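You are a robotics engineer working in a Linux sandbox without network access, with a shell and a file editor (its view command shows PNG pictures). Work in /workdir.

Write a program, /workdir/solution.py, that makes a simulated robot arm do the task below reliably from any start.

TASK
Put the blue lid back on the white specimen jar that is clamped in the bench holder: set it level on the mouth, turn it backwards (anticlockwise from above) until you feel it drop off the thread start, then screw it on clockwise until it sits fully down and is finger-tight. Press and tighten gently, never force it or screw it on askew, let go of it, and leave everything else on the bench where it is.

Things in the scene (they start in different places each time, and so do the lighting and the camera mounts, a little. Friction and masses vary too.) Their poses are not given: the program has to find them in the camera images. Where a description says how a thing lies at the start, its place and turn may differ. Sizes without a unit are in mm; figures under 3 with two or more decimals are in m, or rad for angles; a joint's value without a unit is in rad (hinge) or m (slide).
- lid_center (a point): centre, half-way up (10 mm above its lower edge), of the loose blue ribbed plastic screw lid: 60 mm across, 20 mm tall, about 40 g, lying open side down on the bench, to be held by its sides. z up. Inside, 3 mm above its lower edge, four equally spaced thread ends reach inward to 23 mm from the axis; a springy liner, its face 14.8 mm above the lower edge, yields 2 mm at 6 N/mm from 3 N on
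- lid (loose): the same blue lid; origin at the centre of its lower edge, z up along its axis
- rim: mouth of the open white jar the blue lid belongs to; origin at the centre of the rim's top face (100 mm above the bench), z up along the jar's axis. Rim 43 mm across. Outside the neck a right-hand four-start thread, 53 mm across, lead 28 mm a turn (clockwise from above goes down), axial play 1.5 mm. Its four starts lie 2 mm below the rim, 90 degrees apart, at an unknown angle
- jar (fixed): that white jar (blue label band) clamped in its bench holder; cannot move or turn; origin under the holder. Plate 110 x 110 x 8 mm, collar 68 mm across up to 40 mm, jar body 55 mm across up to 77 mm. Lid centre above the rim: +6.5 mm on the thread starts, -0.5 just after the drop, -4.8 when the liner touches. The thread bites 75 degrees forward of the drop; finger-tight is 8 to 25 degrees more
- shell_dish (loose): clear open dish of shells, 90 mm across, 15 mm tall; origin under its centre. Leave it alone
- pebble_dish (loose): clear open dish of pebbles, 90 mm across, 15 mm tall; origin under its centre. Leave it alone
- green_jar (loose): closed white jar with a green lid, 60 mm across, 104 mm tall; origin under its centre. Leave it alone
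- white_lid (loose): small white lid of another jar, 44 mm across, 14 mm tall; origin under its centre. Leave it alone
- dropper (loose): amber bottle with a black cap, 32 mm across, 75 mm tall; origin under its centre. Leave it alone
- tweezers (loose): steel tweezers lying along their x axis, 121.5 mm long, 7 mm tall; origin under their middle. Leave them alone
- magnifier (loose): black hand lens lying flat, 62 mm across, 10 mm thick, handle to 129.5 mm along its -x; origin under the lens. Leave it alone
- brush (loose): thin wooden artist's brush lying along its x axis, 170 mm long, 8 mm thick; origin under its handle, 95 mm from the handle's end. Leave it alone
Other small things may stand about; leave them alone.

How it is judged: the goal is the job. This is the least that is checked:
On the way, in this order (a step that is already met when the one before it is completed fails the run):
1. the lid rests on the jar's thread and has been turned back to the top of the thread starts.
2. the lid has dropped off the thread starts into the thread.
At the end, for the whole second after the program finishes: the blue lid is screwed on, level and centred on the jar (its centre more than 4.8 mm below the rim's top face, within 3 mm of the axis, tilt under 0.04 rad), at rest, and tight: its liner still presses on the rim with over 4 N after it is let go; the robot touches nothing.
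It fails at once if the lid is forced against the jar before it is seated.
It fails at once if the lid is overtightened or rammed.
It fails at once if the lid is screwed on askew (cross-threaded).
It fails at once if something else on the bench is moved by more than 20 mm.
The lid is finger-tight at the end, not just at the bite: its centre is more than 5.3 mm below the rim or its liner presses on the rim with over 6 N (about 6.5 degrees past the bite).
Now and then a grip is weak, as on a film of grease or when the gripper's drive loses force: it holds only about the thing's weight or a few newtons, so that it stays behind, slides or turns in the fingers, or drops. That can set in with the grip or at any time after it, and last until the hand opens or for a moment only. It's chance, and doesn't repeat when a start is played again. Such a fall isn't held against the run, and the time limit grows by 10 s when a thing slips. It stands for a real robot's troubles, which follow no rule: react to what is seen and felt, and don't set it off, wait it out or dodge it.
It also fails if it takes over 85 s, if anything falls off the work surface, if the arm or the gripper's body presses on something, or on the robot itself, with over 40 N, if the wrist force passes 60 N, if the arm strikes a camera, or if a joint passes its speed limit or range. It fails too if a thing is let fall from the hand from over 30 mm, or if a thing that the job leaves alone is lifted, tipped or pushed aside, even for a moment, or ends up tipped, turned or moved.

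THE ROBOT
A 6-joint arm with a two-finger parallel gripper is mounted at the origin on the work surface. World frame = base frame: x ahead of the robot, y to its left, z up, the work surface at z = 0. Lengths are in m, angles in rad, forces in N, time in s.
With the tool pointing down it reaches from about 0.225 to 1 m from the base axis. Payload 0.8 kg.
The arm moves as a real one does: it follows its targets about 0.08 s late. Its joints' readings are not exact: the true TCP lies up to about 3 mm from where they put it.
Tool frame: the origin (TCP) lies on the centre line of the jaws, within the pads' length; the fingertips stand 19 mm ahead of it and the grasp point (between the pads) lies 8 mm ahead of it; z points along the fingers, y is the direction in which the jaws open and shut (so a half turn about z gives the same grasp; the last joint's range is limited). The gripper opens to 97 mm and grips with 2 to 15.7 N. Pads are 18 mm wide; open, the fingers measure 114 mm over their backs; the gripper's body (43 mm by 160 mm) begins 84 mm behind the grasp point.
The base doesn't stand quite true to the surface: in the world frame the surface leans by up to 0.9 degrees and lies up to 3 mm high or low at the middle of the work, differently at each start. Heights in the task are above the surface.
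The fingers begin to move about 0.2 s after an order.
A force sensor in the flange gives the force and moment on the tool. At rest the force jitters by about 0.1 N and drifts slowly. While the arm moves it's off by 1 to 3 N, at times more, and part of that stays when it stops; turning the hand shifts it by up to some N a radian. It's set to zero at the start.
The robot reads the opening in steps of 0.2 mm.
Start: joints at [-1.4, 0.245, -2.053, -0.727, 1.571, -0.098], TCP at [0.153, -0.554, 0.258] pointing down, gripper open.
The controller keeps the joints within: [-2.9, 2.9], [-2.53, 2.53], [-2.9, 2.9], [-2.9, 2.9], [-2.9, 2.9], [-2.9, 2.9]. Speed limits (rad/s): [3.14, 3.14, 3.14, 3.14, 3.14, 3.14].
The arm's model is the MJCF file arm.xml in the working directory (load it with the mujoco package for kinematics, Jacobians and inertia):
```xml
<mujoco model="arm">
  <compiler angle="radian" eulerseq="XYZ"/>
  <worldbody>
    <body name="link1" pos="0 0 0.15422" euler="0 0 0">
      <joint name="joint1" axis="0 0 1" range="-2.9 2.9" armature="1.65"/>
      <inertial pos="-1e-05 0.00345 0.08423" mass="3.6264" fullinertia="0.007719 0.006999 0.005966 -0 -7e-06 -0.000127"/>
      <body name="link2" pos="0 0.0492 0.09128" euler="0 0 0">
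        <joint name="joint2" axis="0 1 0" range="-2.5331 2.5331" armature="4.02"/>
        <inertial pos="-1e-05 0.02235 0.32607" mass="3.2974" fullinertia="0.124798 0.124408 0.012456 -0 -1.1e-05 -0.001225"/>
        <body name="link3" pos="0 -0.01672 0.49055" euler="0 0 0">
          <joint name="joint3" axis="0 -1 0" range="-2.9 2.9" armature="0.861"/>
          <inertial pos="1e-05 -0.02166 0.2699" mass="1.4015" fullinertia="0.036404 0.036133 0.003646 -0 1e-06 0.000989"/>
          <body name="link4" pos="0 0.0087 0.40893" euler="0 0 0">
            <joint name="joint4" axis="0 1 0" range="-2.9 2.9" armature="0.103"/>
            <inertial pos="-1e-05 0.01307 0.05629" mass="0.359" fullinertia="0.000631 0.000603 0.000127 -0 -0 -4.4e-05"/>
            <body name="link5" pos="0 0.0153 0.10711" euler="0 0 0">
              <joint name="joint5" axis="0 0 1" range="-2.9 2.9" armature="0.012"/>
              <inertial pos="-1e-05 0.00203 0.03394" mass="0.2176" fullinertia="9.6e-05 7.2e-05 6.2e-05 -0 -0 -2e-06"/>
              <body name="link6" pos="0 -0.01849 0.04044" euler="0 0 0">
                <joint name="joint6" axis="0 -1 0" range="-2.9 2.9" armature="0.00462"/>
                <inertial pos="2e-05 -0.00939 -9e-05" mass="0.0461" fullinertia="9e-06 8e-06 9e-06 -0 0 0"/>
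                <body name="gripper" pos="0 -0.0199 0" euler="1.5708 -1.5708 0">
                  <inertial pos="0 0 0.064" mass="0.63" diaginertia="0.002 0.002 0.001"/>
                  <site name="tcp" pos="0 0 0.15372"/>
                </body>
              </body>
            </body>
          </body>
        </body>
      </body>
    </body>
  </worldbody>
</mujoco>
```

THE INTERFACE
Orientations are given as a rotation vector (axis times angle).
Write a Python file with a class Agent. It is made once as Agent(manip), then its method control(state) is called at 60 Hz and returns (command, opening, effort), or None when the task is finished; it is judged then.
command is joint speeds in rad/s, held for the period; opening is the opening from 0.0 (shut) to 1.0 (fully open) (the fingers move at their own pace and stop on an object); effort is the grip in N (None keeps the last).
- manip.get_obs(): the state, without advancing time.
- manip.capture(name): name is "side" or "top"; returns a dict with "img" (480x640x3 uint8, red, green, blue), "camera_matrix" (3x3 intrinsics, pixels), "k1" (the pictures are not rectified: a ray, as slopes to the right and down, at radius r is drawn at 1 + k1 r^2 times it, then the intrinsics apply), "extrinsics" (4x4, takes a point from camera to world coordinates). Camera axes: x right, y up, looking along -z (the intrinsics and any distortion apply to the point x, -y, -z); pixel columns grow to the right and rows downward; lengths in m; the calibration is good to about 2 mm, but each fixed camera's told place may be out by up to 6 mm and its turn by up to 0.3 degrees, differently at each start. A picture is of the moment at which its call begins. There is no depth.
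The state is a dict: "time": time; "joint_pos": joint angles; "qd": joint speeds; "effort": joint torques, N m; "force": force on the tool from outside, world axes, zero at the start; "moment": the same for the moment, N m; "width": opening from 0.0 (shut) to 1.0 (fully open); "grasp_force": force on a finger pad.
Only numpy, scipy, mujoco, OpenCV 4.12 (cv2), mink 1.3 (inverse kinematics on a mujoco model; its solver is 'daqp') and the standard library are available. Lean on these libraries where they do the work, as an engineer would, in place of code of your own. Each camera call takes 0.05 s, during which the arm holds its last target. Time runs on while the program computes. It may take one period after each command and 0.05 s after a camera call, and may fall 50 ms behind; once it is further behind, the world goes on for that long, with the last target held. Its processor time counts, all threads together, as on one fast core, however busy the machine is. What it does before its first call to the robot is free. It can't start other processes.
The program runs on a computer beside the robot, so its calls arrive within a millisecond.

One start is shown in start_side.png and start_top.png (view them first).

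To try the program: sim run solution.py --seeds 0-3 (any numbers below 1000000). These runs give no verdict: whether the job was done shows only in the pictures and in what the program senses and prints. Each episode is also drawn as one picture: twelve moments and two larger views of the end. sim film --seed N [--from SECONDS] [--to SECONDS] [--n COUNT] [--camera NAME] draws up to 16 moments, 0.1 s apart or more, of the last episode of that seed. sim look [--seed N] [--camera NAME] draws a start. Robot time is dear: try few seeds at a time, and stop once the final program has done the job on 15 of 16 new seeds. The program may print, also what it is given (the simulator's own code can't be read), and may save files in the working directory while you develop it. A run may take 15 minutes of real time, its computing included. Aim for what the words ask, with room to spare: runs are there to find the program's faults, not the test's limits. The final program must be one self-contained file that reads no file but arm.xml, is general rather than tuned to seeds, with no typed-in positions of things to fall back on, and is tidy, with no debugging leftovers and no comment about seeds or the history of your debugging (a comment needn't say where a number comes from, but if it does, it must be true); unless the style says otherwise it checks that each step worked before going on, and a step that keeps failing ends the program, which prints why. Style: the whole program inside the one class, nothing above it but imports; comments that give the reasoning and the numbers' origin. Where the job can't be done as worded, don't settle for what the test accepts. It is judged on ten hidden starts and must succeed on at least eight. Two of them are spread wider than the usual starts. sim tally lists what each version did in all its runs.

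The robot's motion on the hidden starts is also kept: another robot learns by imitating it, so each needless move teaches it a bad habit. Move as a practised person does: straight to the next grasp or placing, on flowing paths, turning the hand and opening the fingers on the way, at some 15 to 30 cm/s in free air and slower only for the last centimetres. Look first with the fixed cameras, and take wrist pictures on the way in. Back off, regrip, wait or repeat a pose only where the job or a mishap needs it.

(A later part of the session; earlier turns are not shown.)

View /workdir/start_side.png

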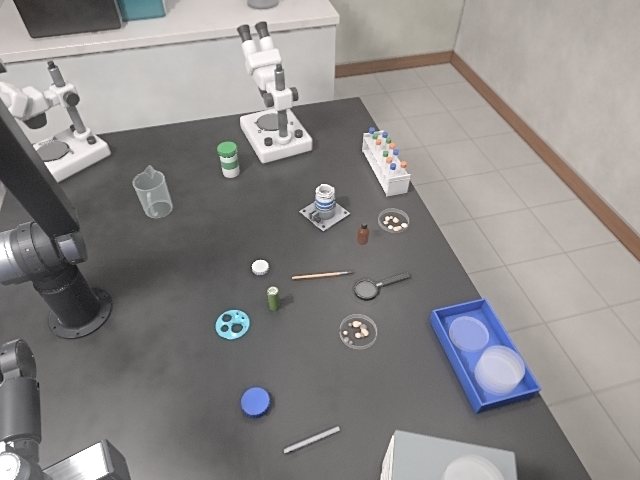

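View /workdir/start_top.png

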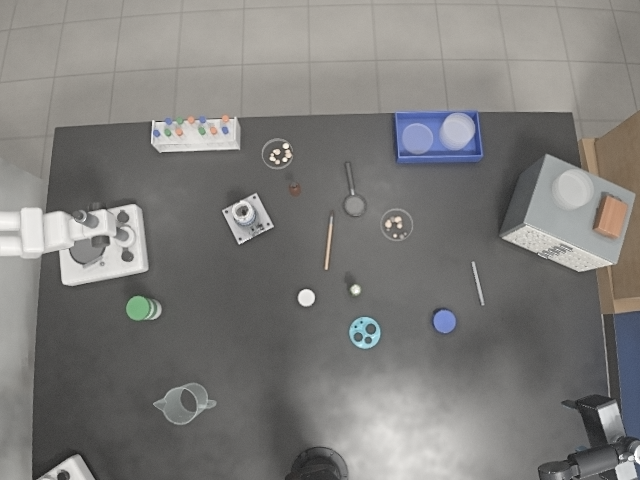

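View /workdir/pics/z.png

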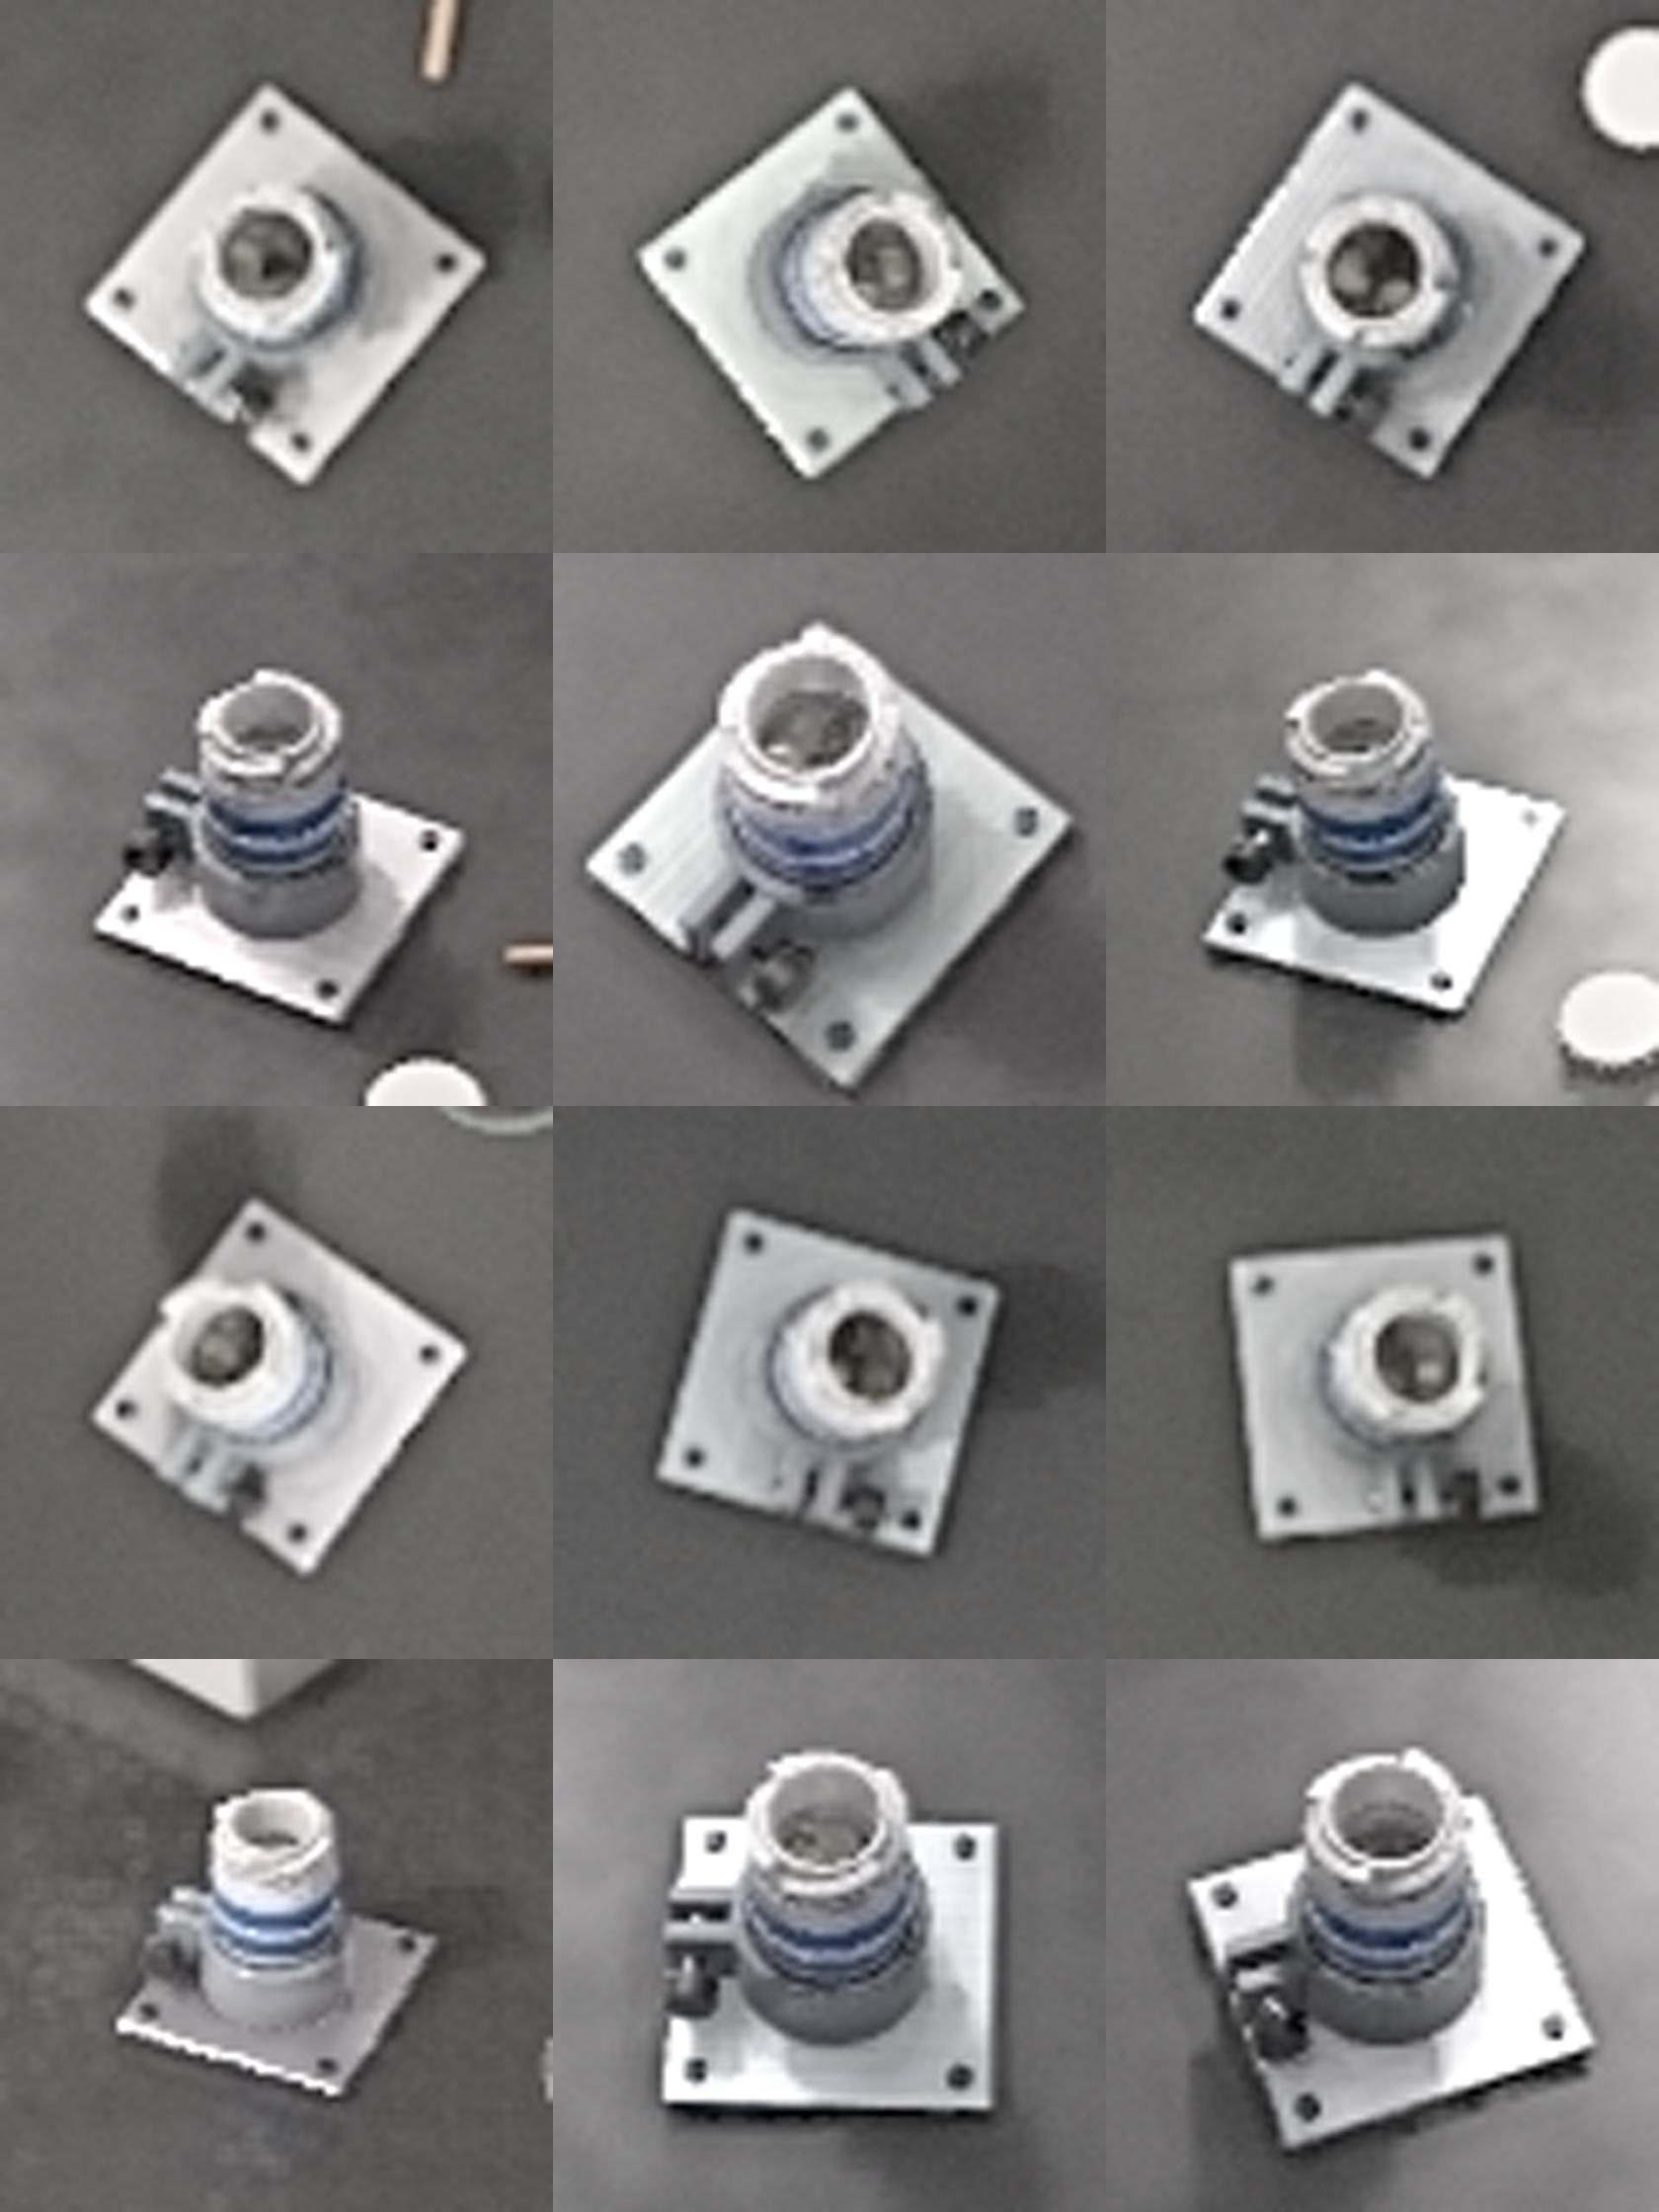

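```bash
cd /workdir; cat > dev/v0.py <<'E'
import pickle,glob,cv2,numpy as np,time
def proj(c,P):
    E=c['extrinsics'];p=(np.asarray(P)-E[:3,3])@E[:3,:3]
    s=np.stack([p[...,0],-p[...,1]],-1)/-p[...,2:]
    s=s*(1+c['k1']*(s**2).sum(-1,keepdims=True));K=c['camera_matrix']
    return s*[K[0,0],K[1,1]]+K[:2,2]
def ortho(c,img,xs,ys,z):
    X,Y=np.meshgrid(xs,ys,indexing='ij');uv=proj(c,np.stack([X,Y,0*X+z],-1)).astype('f4')
    return cv2.remap(img,uv,None,cv2.INTER_CUBIC)
def blue(img):
    f=img.astype('f4');return f[...,2]-np.maximum(f[...,0],f[...,1])
xs=np.arange(.15,.85,.002);ys=np.arange(-.56,.56,.002)
def ring(a,b,n=45):
    r=np.hypot(*np.mgrid[-n:n+1,-n:n+1])*.002;k=((r>=a)&(r<b)).astype('f4');return k/k.sum()
def coarse(d):
    b=np.clip(ortho(d['top'],blue(d['top']['img']),xs,ys,.018)/40,0,1)
    s=cv2.filter2D(b,-1,ring(0,.027)-2*ring(.036,.046));i,j=np.unravel_index(s.argmax(),s.shape);lid=(xs[i],ys[j],s.max())
    g=ortho(d['top'],d['top']['img'].mean(2).astype('f4'),xs,ys,.1)
    n=12;m=np.min([np.roll(cv2.blur(g,(3,3)),(round(11*np.cos(a)),round(11*np.sin(a))),(0,1)) for a in np.arange(n)*2*np.pi/n],0)
    s=m-cv2.filter2D(g,-1,ring(0,.012));i,j=np.unravel_index(s.argmax(),s.shape);s2=s.copy();s2[i-20:i+20,j-20:j+20]=0
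    return lid,(xs[i],ys[j],s.max(),s2.max())
if __name__=='__main__':
  ims=[]
  for f in sorted(glob.glob('dev/cap_*.pkl')):
    d=pickle.load(open(f,'rb'));t=time.time();l,j=coarse(d);print(np.round(l,3),np.round(j,3),round(time.time()-t,3))
    g=np.arange(-.08,.08,.0005)
    ims.append(np.vstack([ortho(d[n],d[n]['img'],j[0]+g,j[1]+g,z) for z in(.008,.1) for n in('top','side')]))
  cv2.imwrite('pics/z.png',np.hstack(ims[6:])[...,::-1])
E
python dev/v0.py
```

View /workdir/pics/z.png

```text
[ 0.652 -0.202  0.835] [5.38000e-01 9.00000e-02 1.15038e+02 1.01612e+02] 0.181
[0.622 0.33  0.81 ] [ 0.458 -0.3   99.82  97.119] 0.152
[ 0.62  -0.182  0.83 ] [4.40000e-01 8.40000e-02 1.18218e+02 3.95050e+01] 0.158
[ 0.514 -0.082  0.918] [  0.59    0.294 114.895 108.395] 0.14
[0.514 0.276 0.851] [  0.526  -0.202 132.063  55.93 ] 0.141
[0.418 0.076 0.931] [  0.55   -0.178 104.02   69.328] 0.163
[ 0.538 -0.09   0.892] [ 0.486  0.154 96.824 95.619] 0.146
[0.472 0.304 0.841] [  0.632  -0.124 119.242  63.127] 0.157
[ 0.484 -0.176  0.887] [  0.43    0.172 124.905  66.972] 0.141
[0.474 0.088 0.936] [ 5.8000e-01 -1.0400e-01  1.1539e+02  8.2990e+01] 0.149
[ 0.532 -0.164  0.857] [5.82000e-01 1.00000e-01 1.03948e+02 9.56790e+01] 0.157
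[ 0.448 -0.236  0.895] [  0.374   0.262 127.675 115.694] 0.15
```

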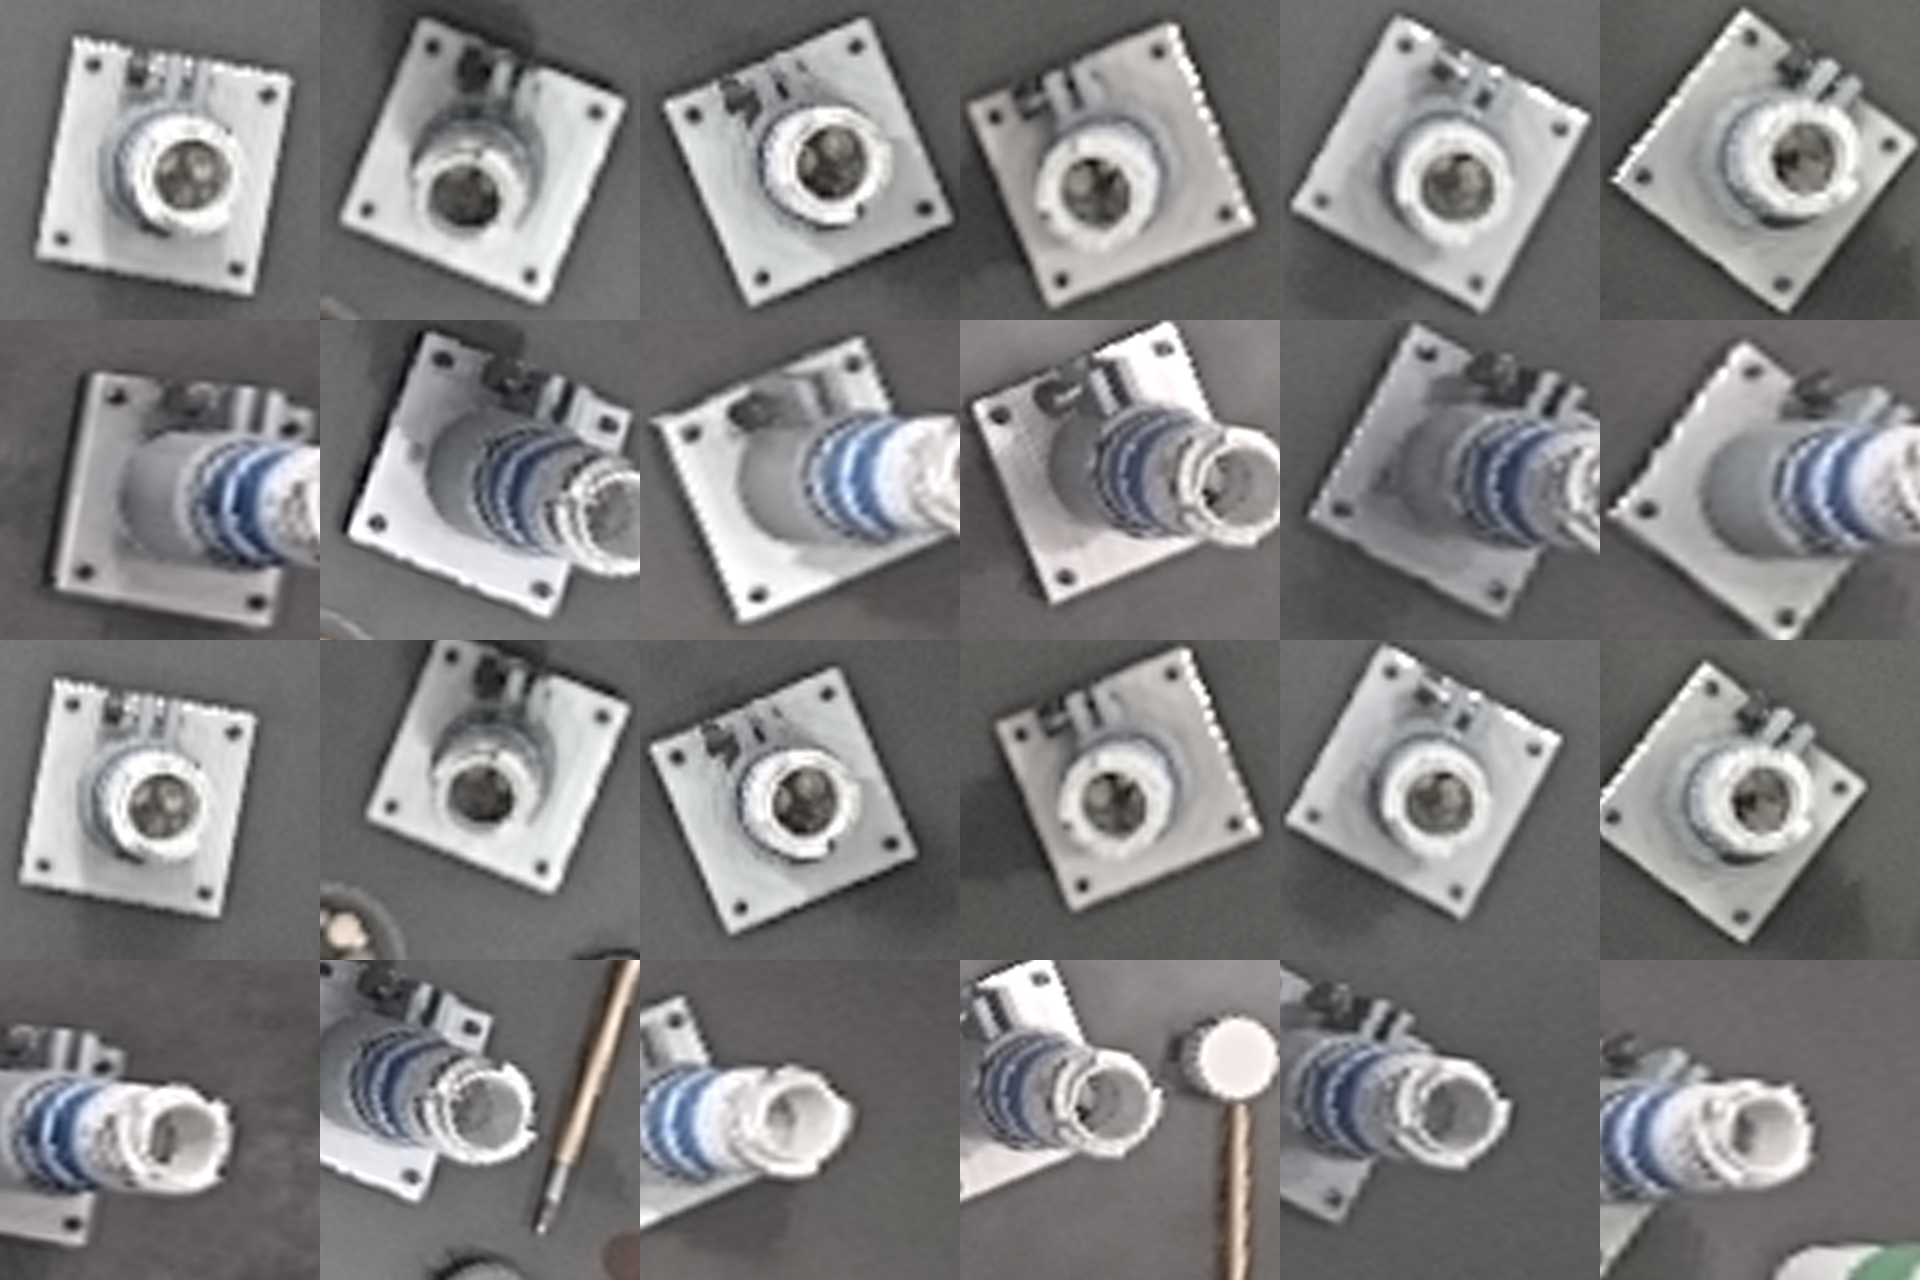

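```bash
cd /workdir; cat > dev/exp1.py <<'E'
import numpy as np, pickle, time, mujoco, cv2
from scipy.spatial.transform import Rotation as Rot
exec(open('dev/v0.py').read().split("if __name__")[0])
DT=1/60
class Agent:
    def __init__(s,m):
        s.m=m;s.M=mujoco.MjModel.from_xml_path('arm.xml');s.D=mujoco.MjData(s.M)
        s.log=[];s.caps=[];s.g=s.run();s.op=1.;s.eff=15;s.tag=''
    def fk(s,q):
        s.D.qpos[:]=q;mujoco.mj_kinematics(s.M,s.D);mujoco.mj_comPos(s.M,s.D)
        return s.D.site_xpos[0].copy(),s.D.site_xmat[0].reshape(3,3).copy()
    def R(s,yaw): return Rot.from_euler('z',yaw).as_matrix()@np.diag([1,-1,-1.])
    def to(s,p,yaw):
        q=s.q.copy();J=np.zeros((6,6))
        for _ in range(3):
            P,R=s.fk(q);mujoco.mj_jacSite(s.M,s.D,J[:3],J[3:],0)
            q+=np.linalg.solve(J,np.r_[p-P,Rot.from_matrix(s.R(yaw)@R.T).as_rotvec()])
        v=(q-s.q)/DT;s.q=q;s.p=np.array(p);s.yaw=yaw;return v
    def move(s,p,yaw,T):
        p0,y0=s.p.copy(),s.yaw;n=int(T*60)
        for i in range(1,n+1):
            u=i/n;u=u**3*(10-15*u+6*u*u);yield s.to(p0+u*(np.array(p)-p0),y0+u*(yaw-y0))
    def wait(s,T):
        for i in range(int(T*60)): yield np.zeros(6)
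    def cap(s,tag):
        d={'tag':tag}
        for n in('side','top'):
            o=s.m.get_obs();d[n]=s.m.capture(n);d[n]['obs']=o
        s.caps.append(d);return d
    def run(s):
        s.q=s.st['joint_pos'].copy();s.p,R=s.fk(s.q);s.yaw=np.arctan2(R[1,0],R[0,0]);print(R,s.yaw)
        d=s.cap('start');l,j=coarse(d);print(l,j)
        yield from s.wait(.1)
        print('t',s.st['time'])
        yaw=np.pi/2*np.sign(s.yaw) if abs(s.yaw)<2.3 else s.yaw
        s.op=.88;s.tag='go'
        yield from s.move([l[0],l[1],.12],yaw,2.5)
        yield from s.move([l[0],l[1],.019+.007],yaw,1.2)
        yield from s.wait(.3);s.cap('atlid')
        s.op=0;s.tag='close';yield from s.wait(1.5);s.cap('closed');s.tag='lift'
        yield from s.move([l[0],l[1],.15],yaw,1.2)
        yield from s.wait(.3);s.cap('lifted');s.tag='carry'
        yield from s.move([j[0],j[1],.14],yaw,1.8);print(s.q)
        for k in range(4):
            yield from s.wait(.4);s.cap('hover%d'%k);s.tag='turn%d'%k
            if k<3: yield from s.move(s.p,s.yaw-np.pi/4*np.sign(yaw),.8)
        yield from s.wait(.4);f0=np.mean([x['force'] for x in s.log[-15:]],0);s.tag='down'
        while s.st['force'][2]-f0[2]<3 and s.p[2]>.1:
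            yield s.to(s.p-[0,0,.006*DT],s.yaw)
        s.tag='hold';yield from s.wait(1);s.cap('down')
        s.tag='up';yield from s.move(s.p+[0,0,.01],s.yaw,2)
        yield from s.wait(.5)
    def control(s,st):
        s.st=st
        try:v=next(s.g)
        except StopIteration:
            pickle.dump((s.log,s.caps),open('dev/e1_%d.pkl'%time.time(),'wb'));return None
        s.log.append(dict(st,q=s.q.copy(),p=s.p.copy(),pm=s.fk(st['joint_pos'])[0],yaw=s.yaw,tag=s.tag))
        return v,s.op,s.eff
E
sim run dev/exp1.py --seeds 0-1; python -c "import matplotlib; print(matplotlib.__version__)"; ls dev pics
```

```text
seed 0: ran (21.27 s)
  peaks (forces smoothed over 0.04 s; joint_speed as a share of its limit): {'wrist_N': 6.71, 'joint_speed': 0.57}
  printed:
    [[ 2.65571337e-01 -9.64091151e-01 -3.42094971e-04]
     [-9.64089060e-01 -2.65571477e-01  2.01878240e-03]
     [-2.03714092e-03 -2.06320723e-04 -9.99997904e-01]] -1.3019992642024079
    (np.float64(0.6520000000000005), np.float64(-0.20199999999999974), np.float32(0.8345676)) (np.float64(0.5380000000000004), np.float64(0.09000000000000052), np.float32(115.03771), np.float32(101.61153))
    t 0.2
    [ 0.06202292  0.42417301 -2.22562613 -1.07899914  1.57079655  1.63281557]
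seed 1: ran (21.35 s)
  peaks (forces smoothed over 0.04 s; joint_speed as a share of its limit): {'wrist_N': 10.14, 'joint_speed': 0.66}
  printed:
    [[ 2.65555699e-01 -9.64095455e-01 -3.52102845e-04]
     [-9.64093366e-01 -2.65555860e-01  2.01661066e-03]
     [-2.03770815e-03 -1.96062435e-04 -9.99997905e-01]] -1.3020154846803091
    (np.float64(0.6220000000000004), np.float64(0.33000000000000074), np.float32(0.8097935)) (np.float64(0.4580000000000003), np.float64(-0.2999999999999998), np.float32(99.8203), np.float32(97.1187))
    t 0.2
    [-0.68323958  0.42665279 -2.2205534  -1.07640702  1.57079401  0.88755308]
seed 0 drawn, picture: /workdir/pics/film_14_0.png
seed 1 drawn, picture: /workdir/pics/film_14_1.png
2 run
dev:
cap_1799215169779.pkl
cap_1799215170200.pkl
cap_1799215197736.pkl
cap_1799215199387.pkl
cap_1799215199480.pkl
cap_1799215199803.pkl
cap_1799215206373.pkl
cap_1799215207514.pkl
cap_1799215208042.pkl
cap_1799215208162.pkl
cap_1799215214549.pkl
cap_1799215215102.pkl
e1_1799215438.pkl
e1_1799215442.pkl
exp1.py
mont.py
probe.py
v0.py
zoom.py

pics:
film_14_0.png
film_14_1.png
look_1.png
m_side.png
m_top.png
z.png
Traceback (most recent call last):
  File "<string>", line 1, in <module>
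    import matplotlib; print(matplotlib.__version__)
    ^^^^^^^^^^^^^^^^^
ModuleNotFoundError: No module named 'matplotlib'
```

```bash
cd /workdir; cat > dev/plot.py <<'E'
import numpy as np,cv2
def plot(t,panels,fn,tags=None,W=1700,H=190):
    im=np.full((H*len(panels)+20,W,3),255,'u1');t=np.asarray(t);X=(70+(t-t[0])/(t[-1]-t[0])*(W-80))
    cols=[(0,0,220),(0,150,0),(220,0,0),(0,0,0),(200,0,200),(0,160,200)]
    for k,(n,y) in enumerate(panels):
        y=np.asarray(y,float).reshape(len(t),-1);lo,hi=np.nanmin(y),np.nanmax(y)+1e-9;Y=lambda v:k*H+H-8-(v-lo)/(hi-lo)*(H-20)
        st=10**np.floor(np.log10((hi-lo)/2.5));st*=1 if (hi-lo)/st<8 else 2 if (hi-lo)/st<15 else 5
        for v in np.arange(np.ceil(lo/st),hi/st)*st:
            cv2.line(im,(70,int(Y(v))),(W,int(Y(v))),(220,220,220));cv2.putText(im,'%.4g'%v,(2,int(Y(v))+4),0,.4,(0,0,0))
        for c in range(y.shape[1]): cv2.polylines(im,[np.stack([X,Y(y[:,c])],1).astype('i4')],False,cols[c%6],1,cv2.LINE_AA)
        cv2.putText(im,n,(75,k*H+14),0,.5,(0,0,0));cv2.line(im,(0,k*H+H),(W,k*H+H),(0,0,0))
    for s in np.arange(np.ceil(t[0]),t[-1]): cv2.putText(im,'%g'%s,(int(np.interp(s,t,X)),im.shape[0]-5),0,.4,(0,0,0))
    if tags:
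        for i in range(len(t)):
            if i==0 or tags[i]!=tags[i-1]: cv2.line(im,(int(X[i]),0),(int(X[i]),im.shape[0]),(180,180,180));cv2.putText(im,tags[i],(int(X[i])+2,30),0,.4,(120,0,120))
    cv2.imwrite(fn,im)
E
cat > dev/a1.py <<'E'
import pickle,glob,sys;sys.path.insert(0,'dev')
from plot import *;from v0 import proj
rows=[]
for k,f in enumerate(sorted(glob.glob('dev/e1_*'))):
    L,C=pickle.load(open(f,'rb'));A=lambda n:np.array([x[n] for x in L])
    plot(A('time'),[('F',A('force')),('M',A('moment')),('pm-p mm',np.clip(1e3*(A('pm')-A('p')),-2,2)),('q err',np.clip(A('joint_pos')-A('q'),-.004,.004)),('w',A('width')*97),('gf',A('grasp_force')),('z',A('p')[:,2])],f'pics/p{k}.png',[x['tag'] for x in L])
    for n in('top','side'):
        r=[]
        for d in C[2:]:
            i=np.abs(A('time')-d[n]['obs']['time']).argmin();u=proj(d[n],A('pm')[i]-[0,0,.008]).round().astype(int)
            r.append(cv2.resize(cv2.getRectSubPix(d[n]['img'],(70,70),tuple(map(float,u)))[...,::-1],None,fx=4,fy=4,interpolation=cv2.INTER_CUBIC))
        rows.append(np.hstack(r))
cv2.imwrite('pics/z.png',np.vstack(rows))
E
python dev/a1.py
```

View /workdir/pics/z.png

View /workdir/pics/p0.png

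View /workdir/pics/p1.png

View /workdir/pics/film_14_0.png

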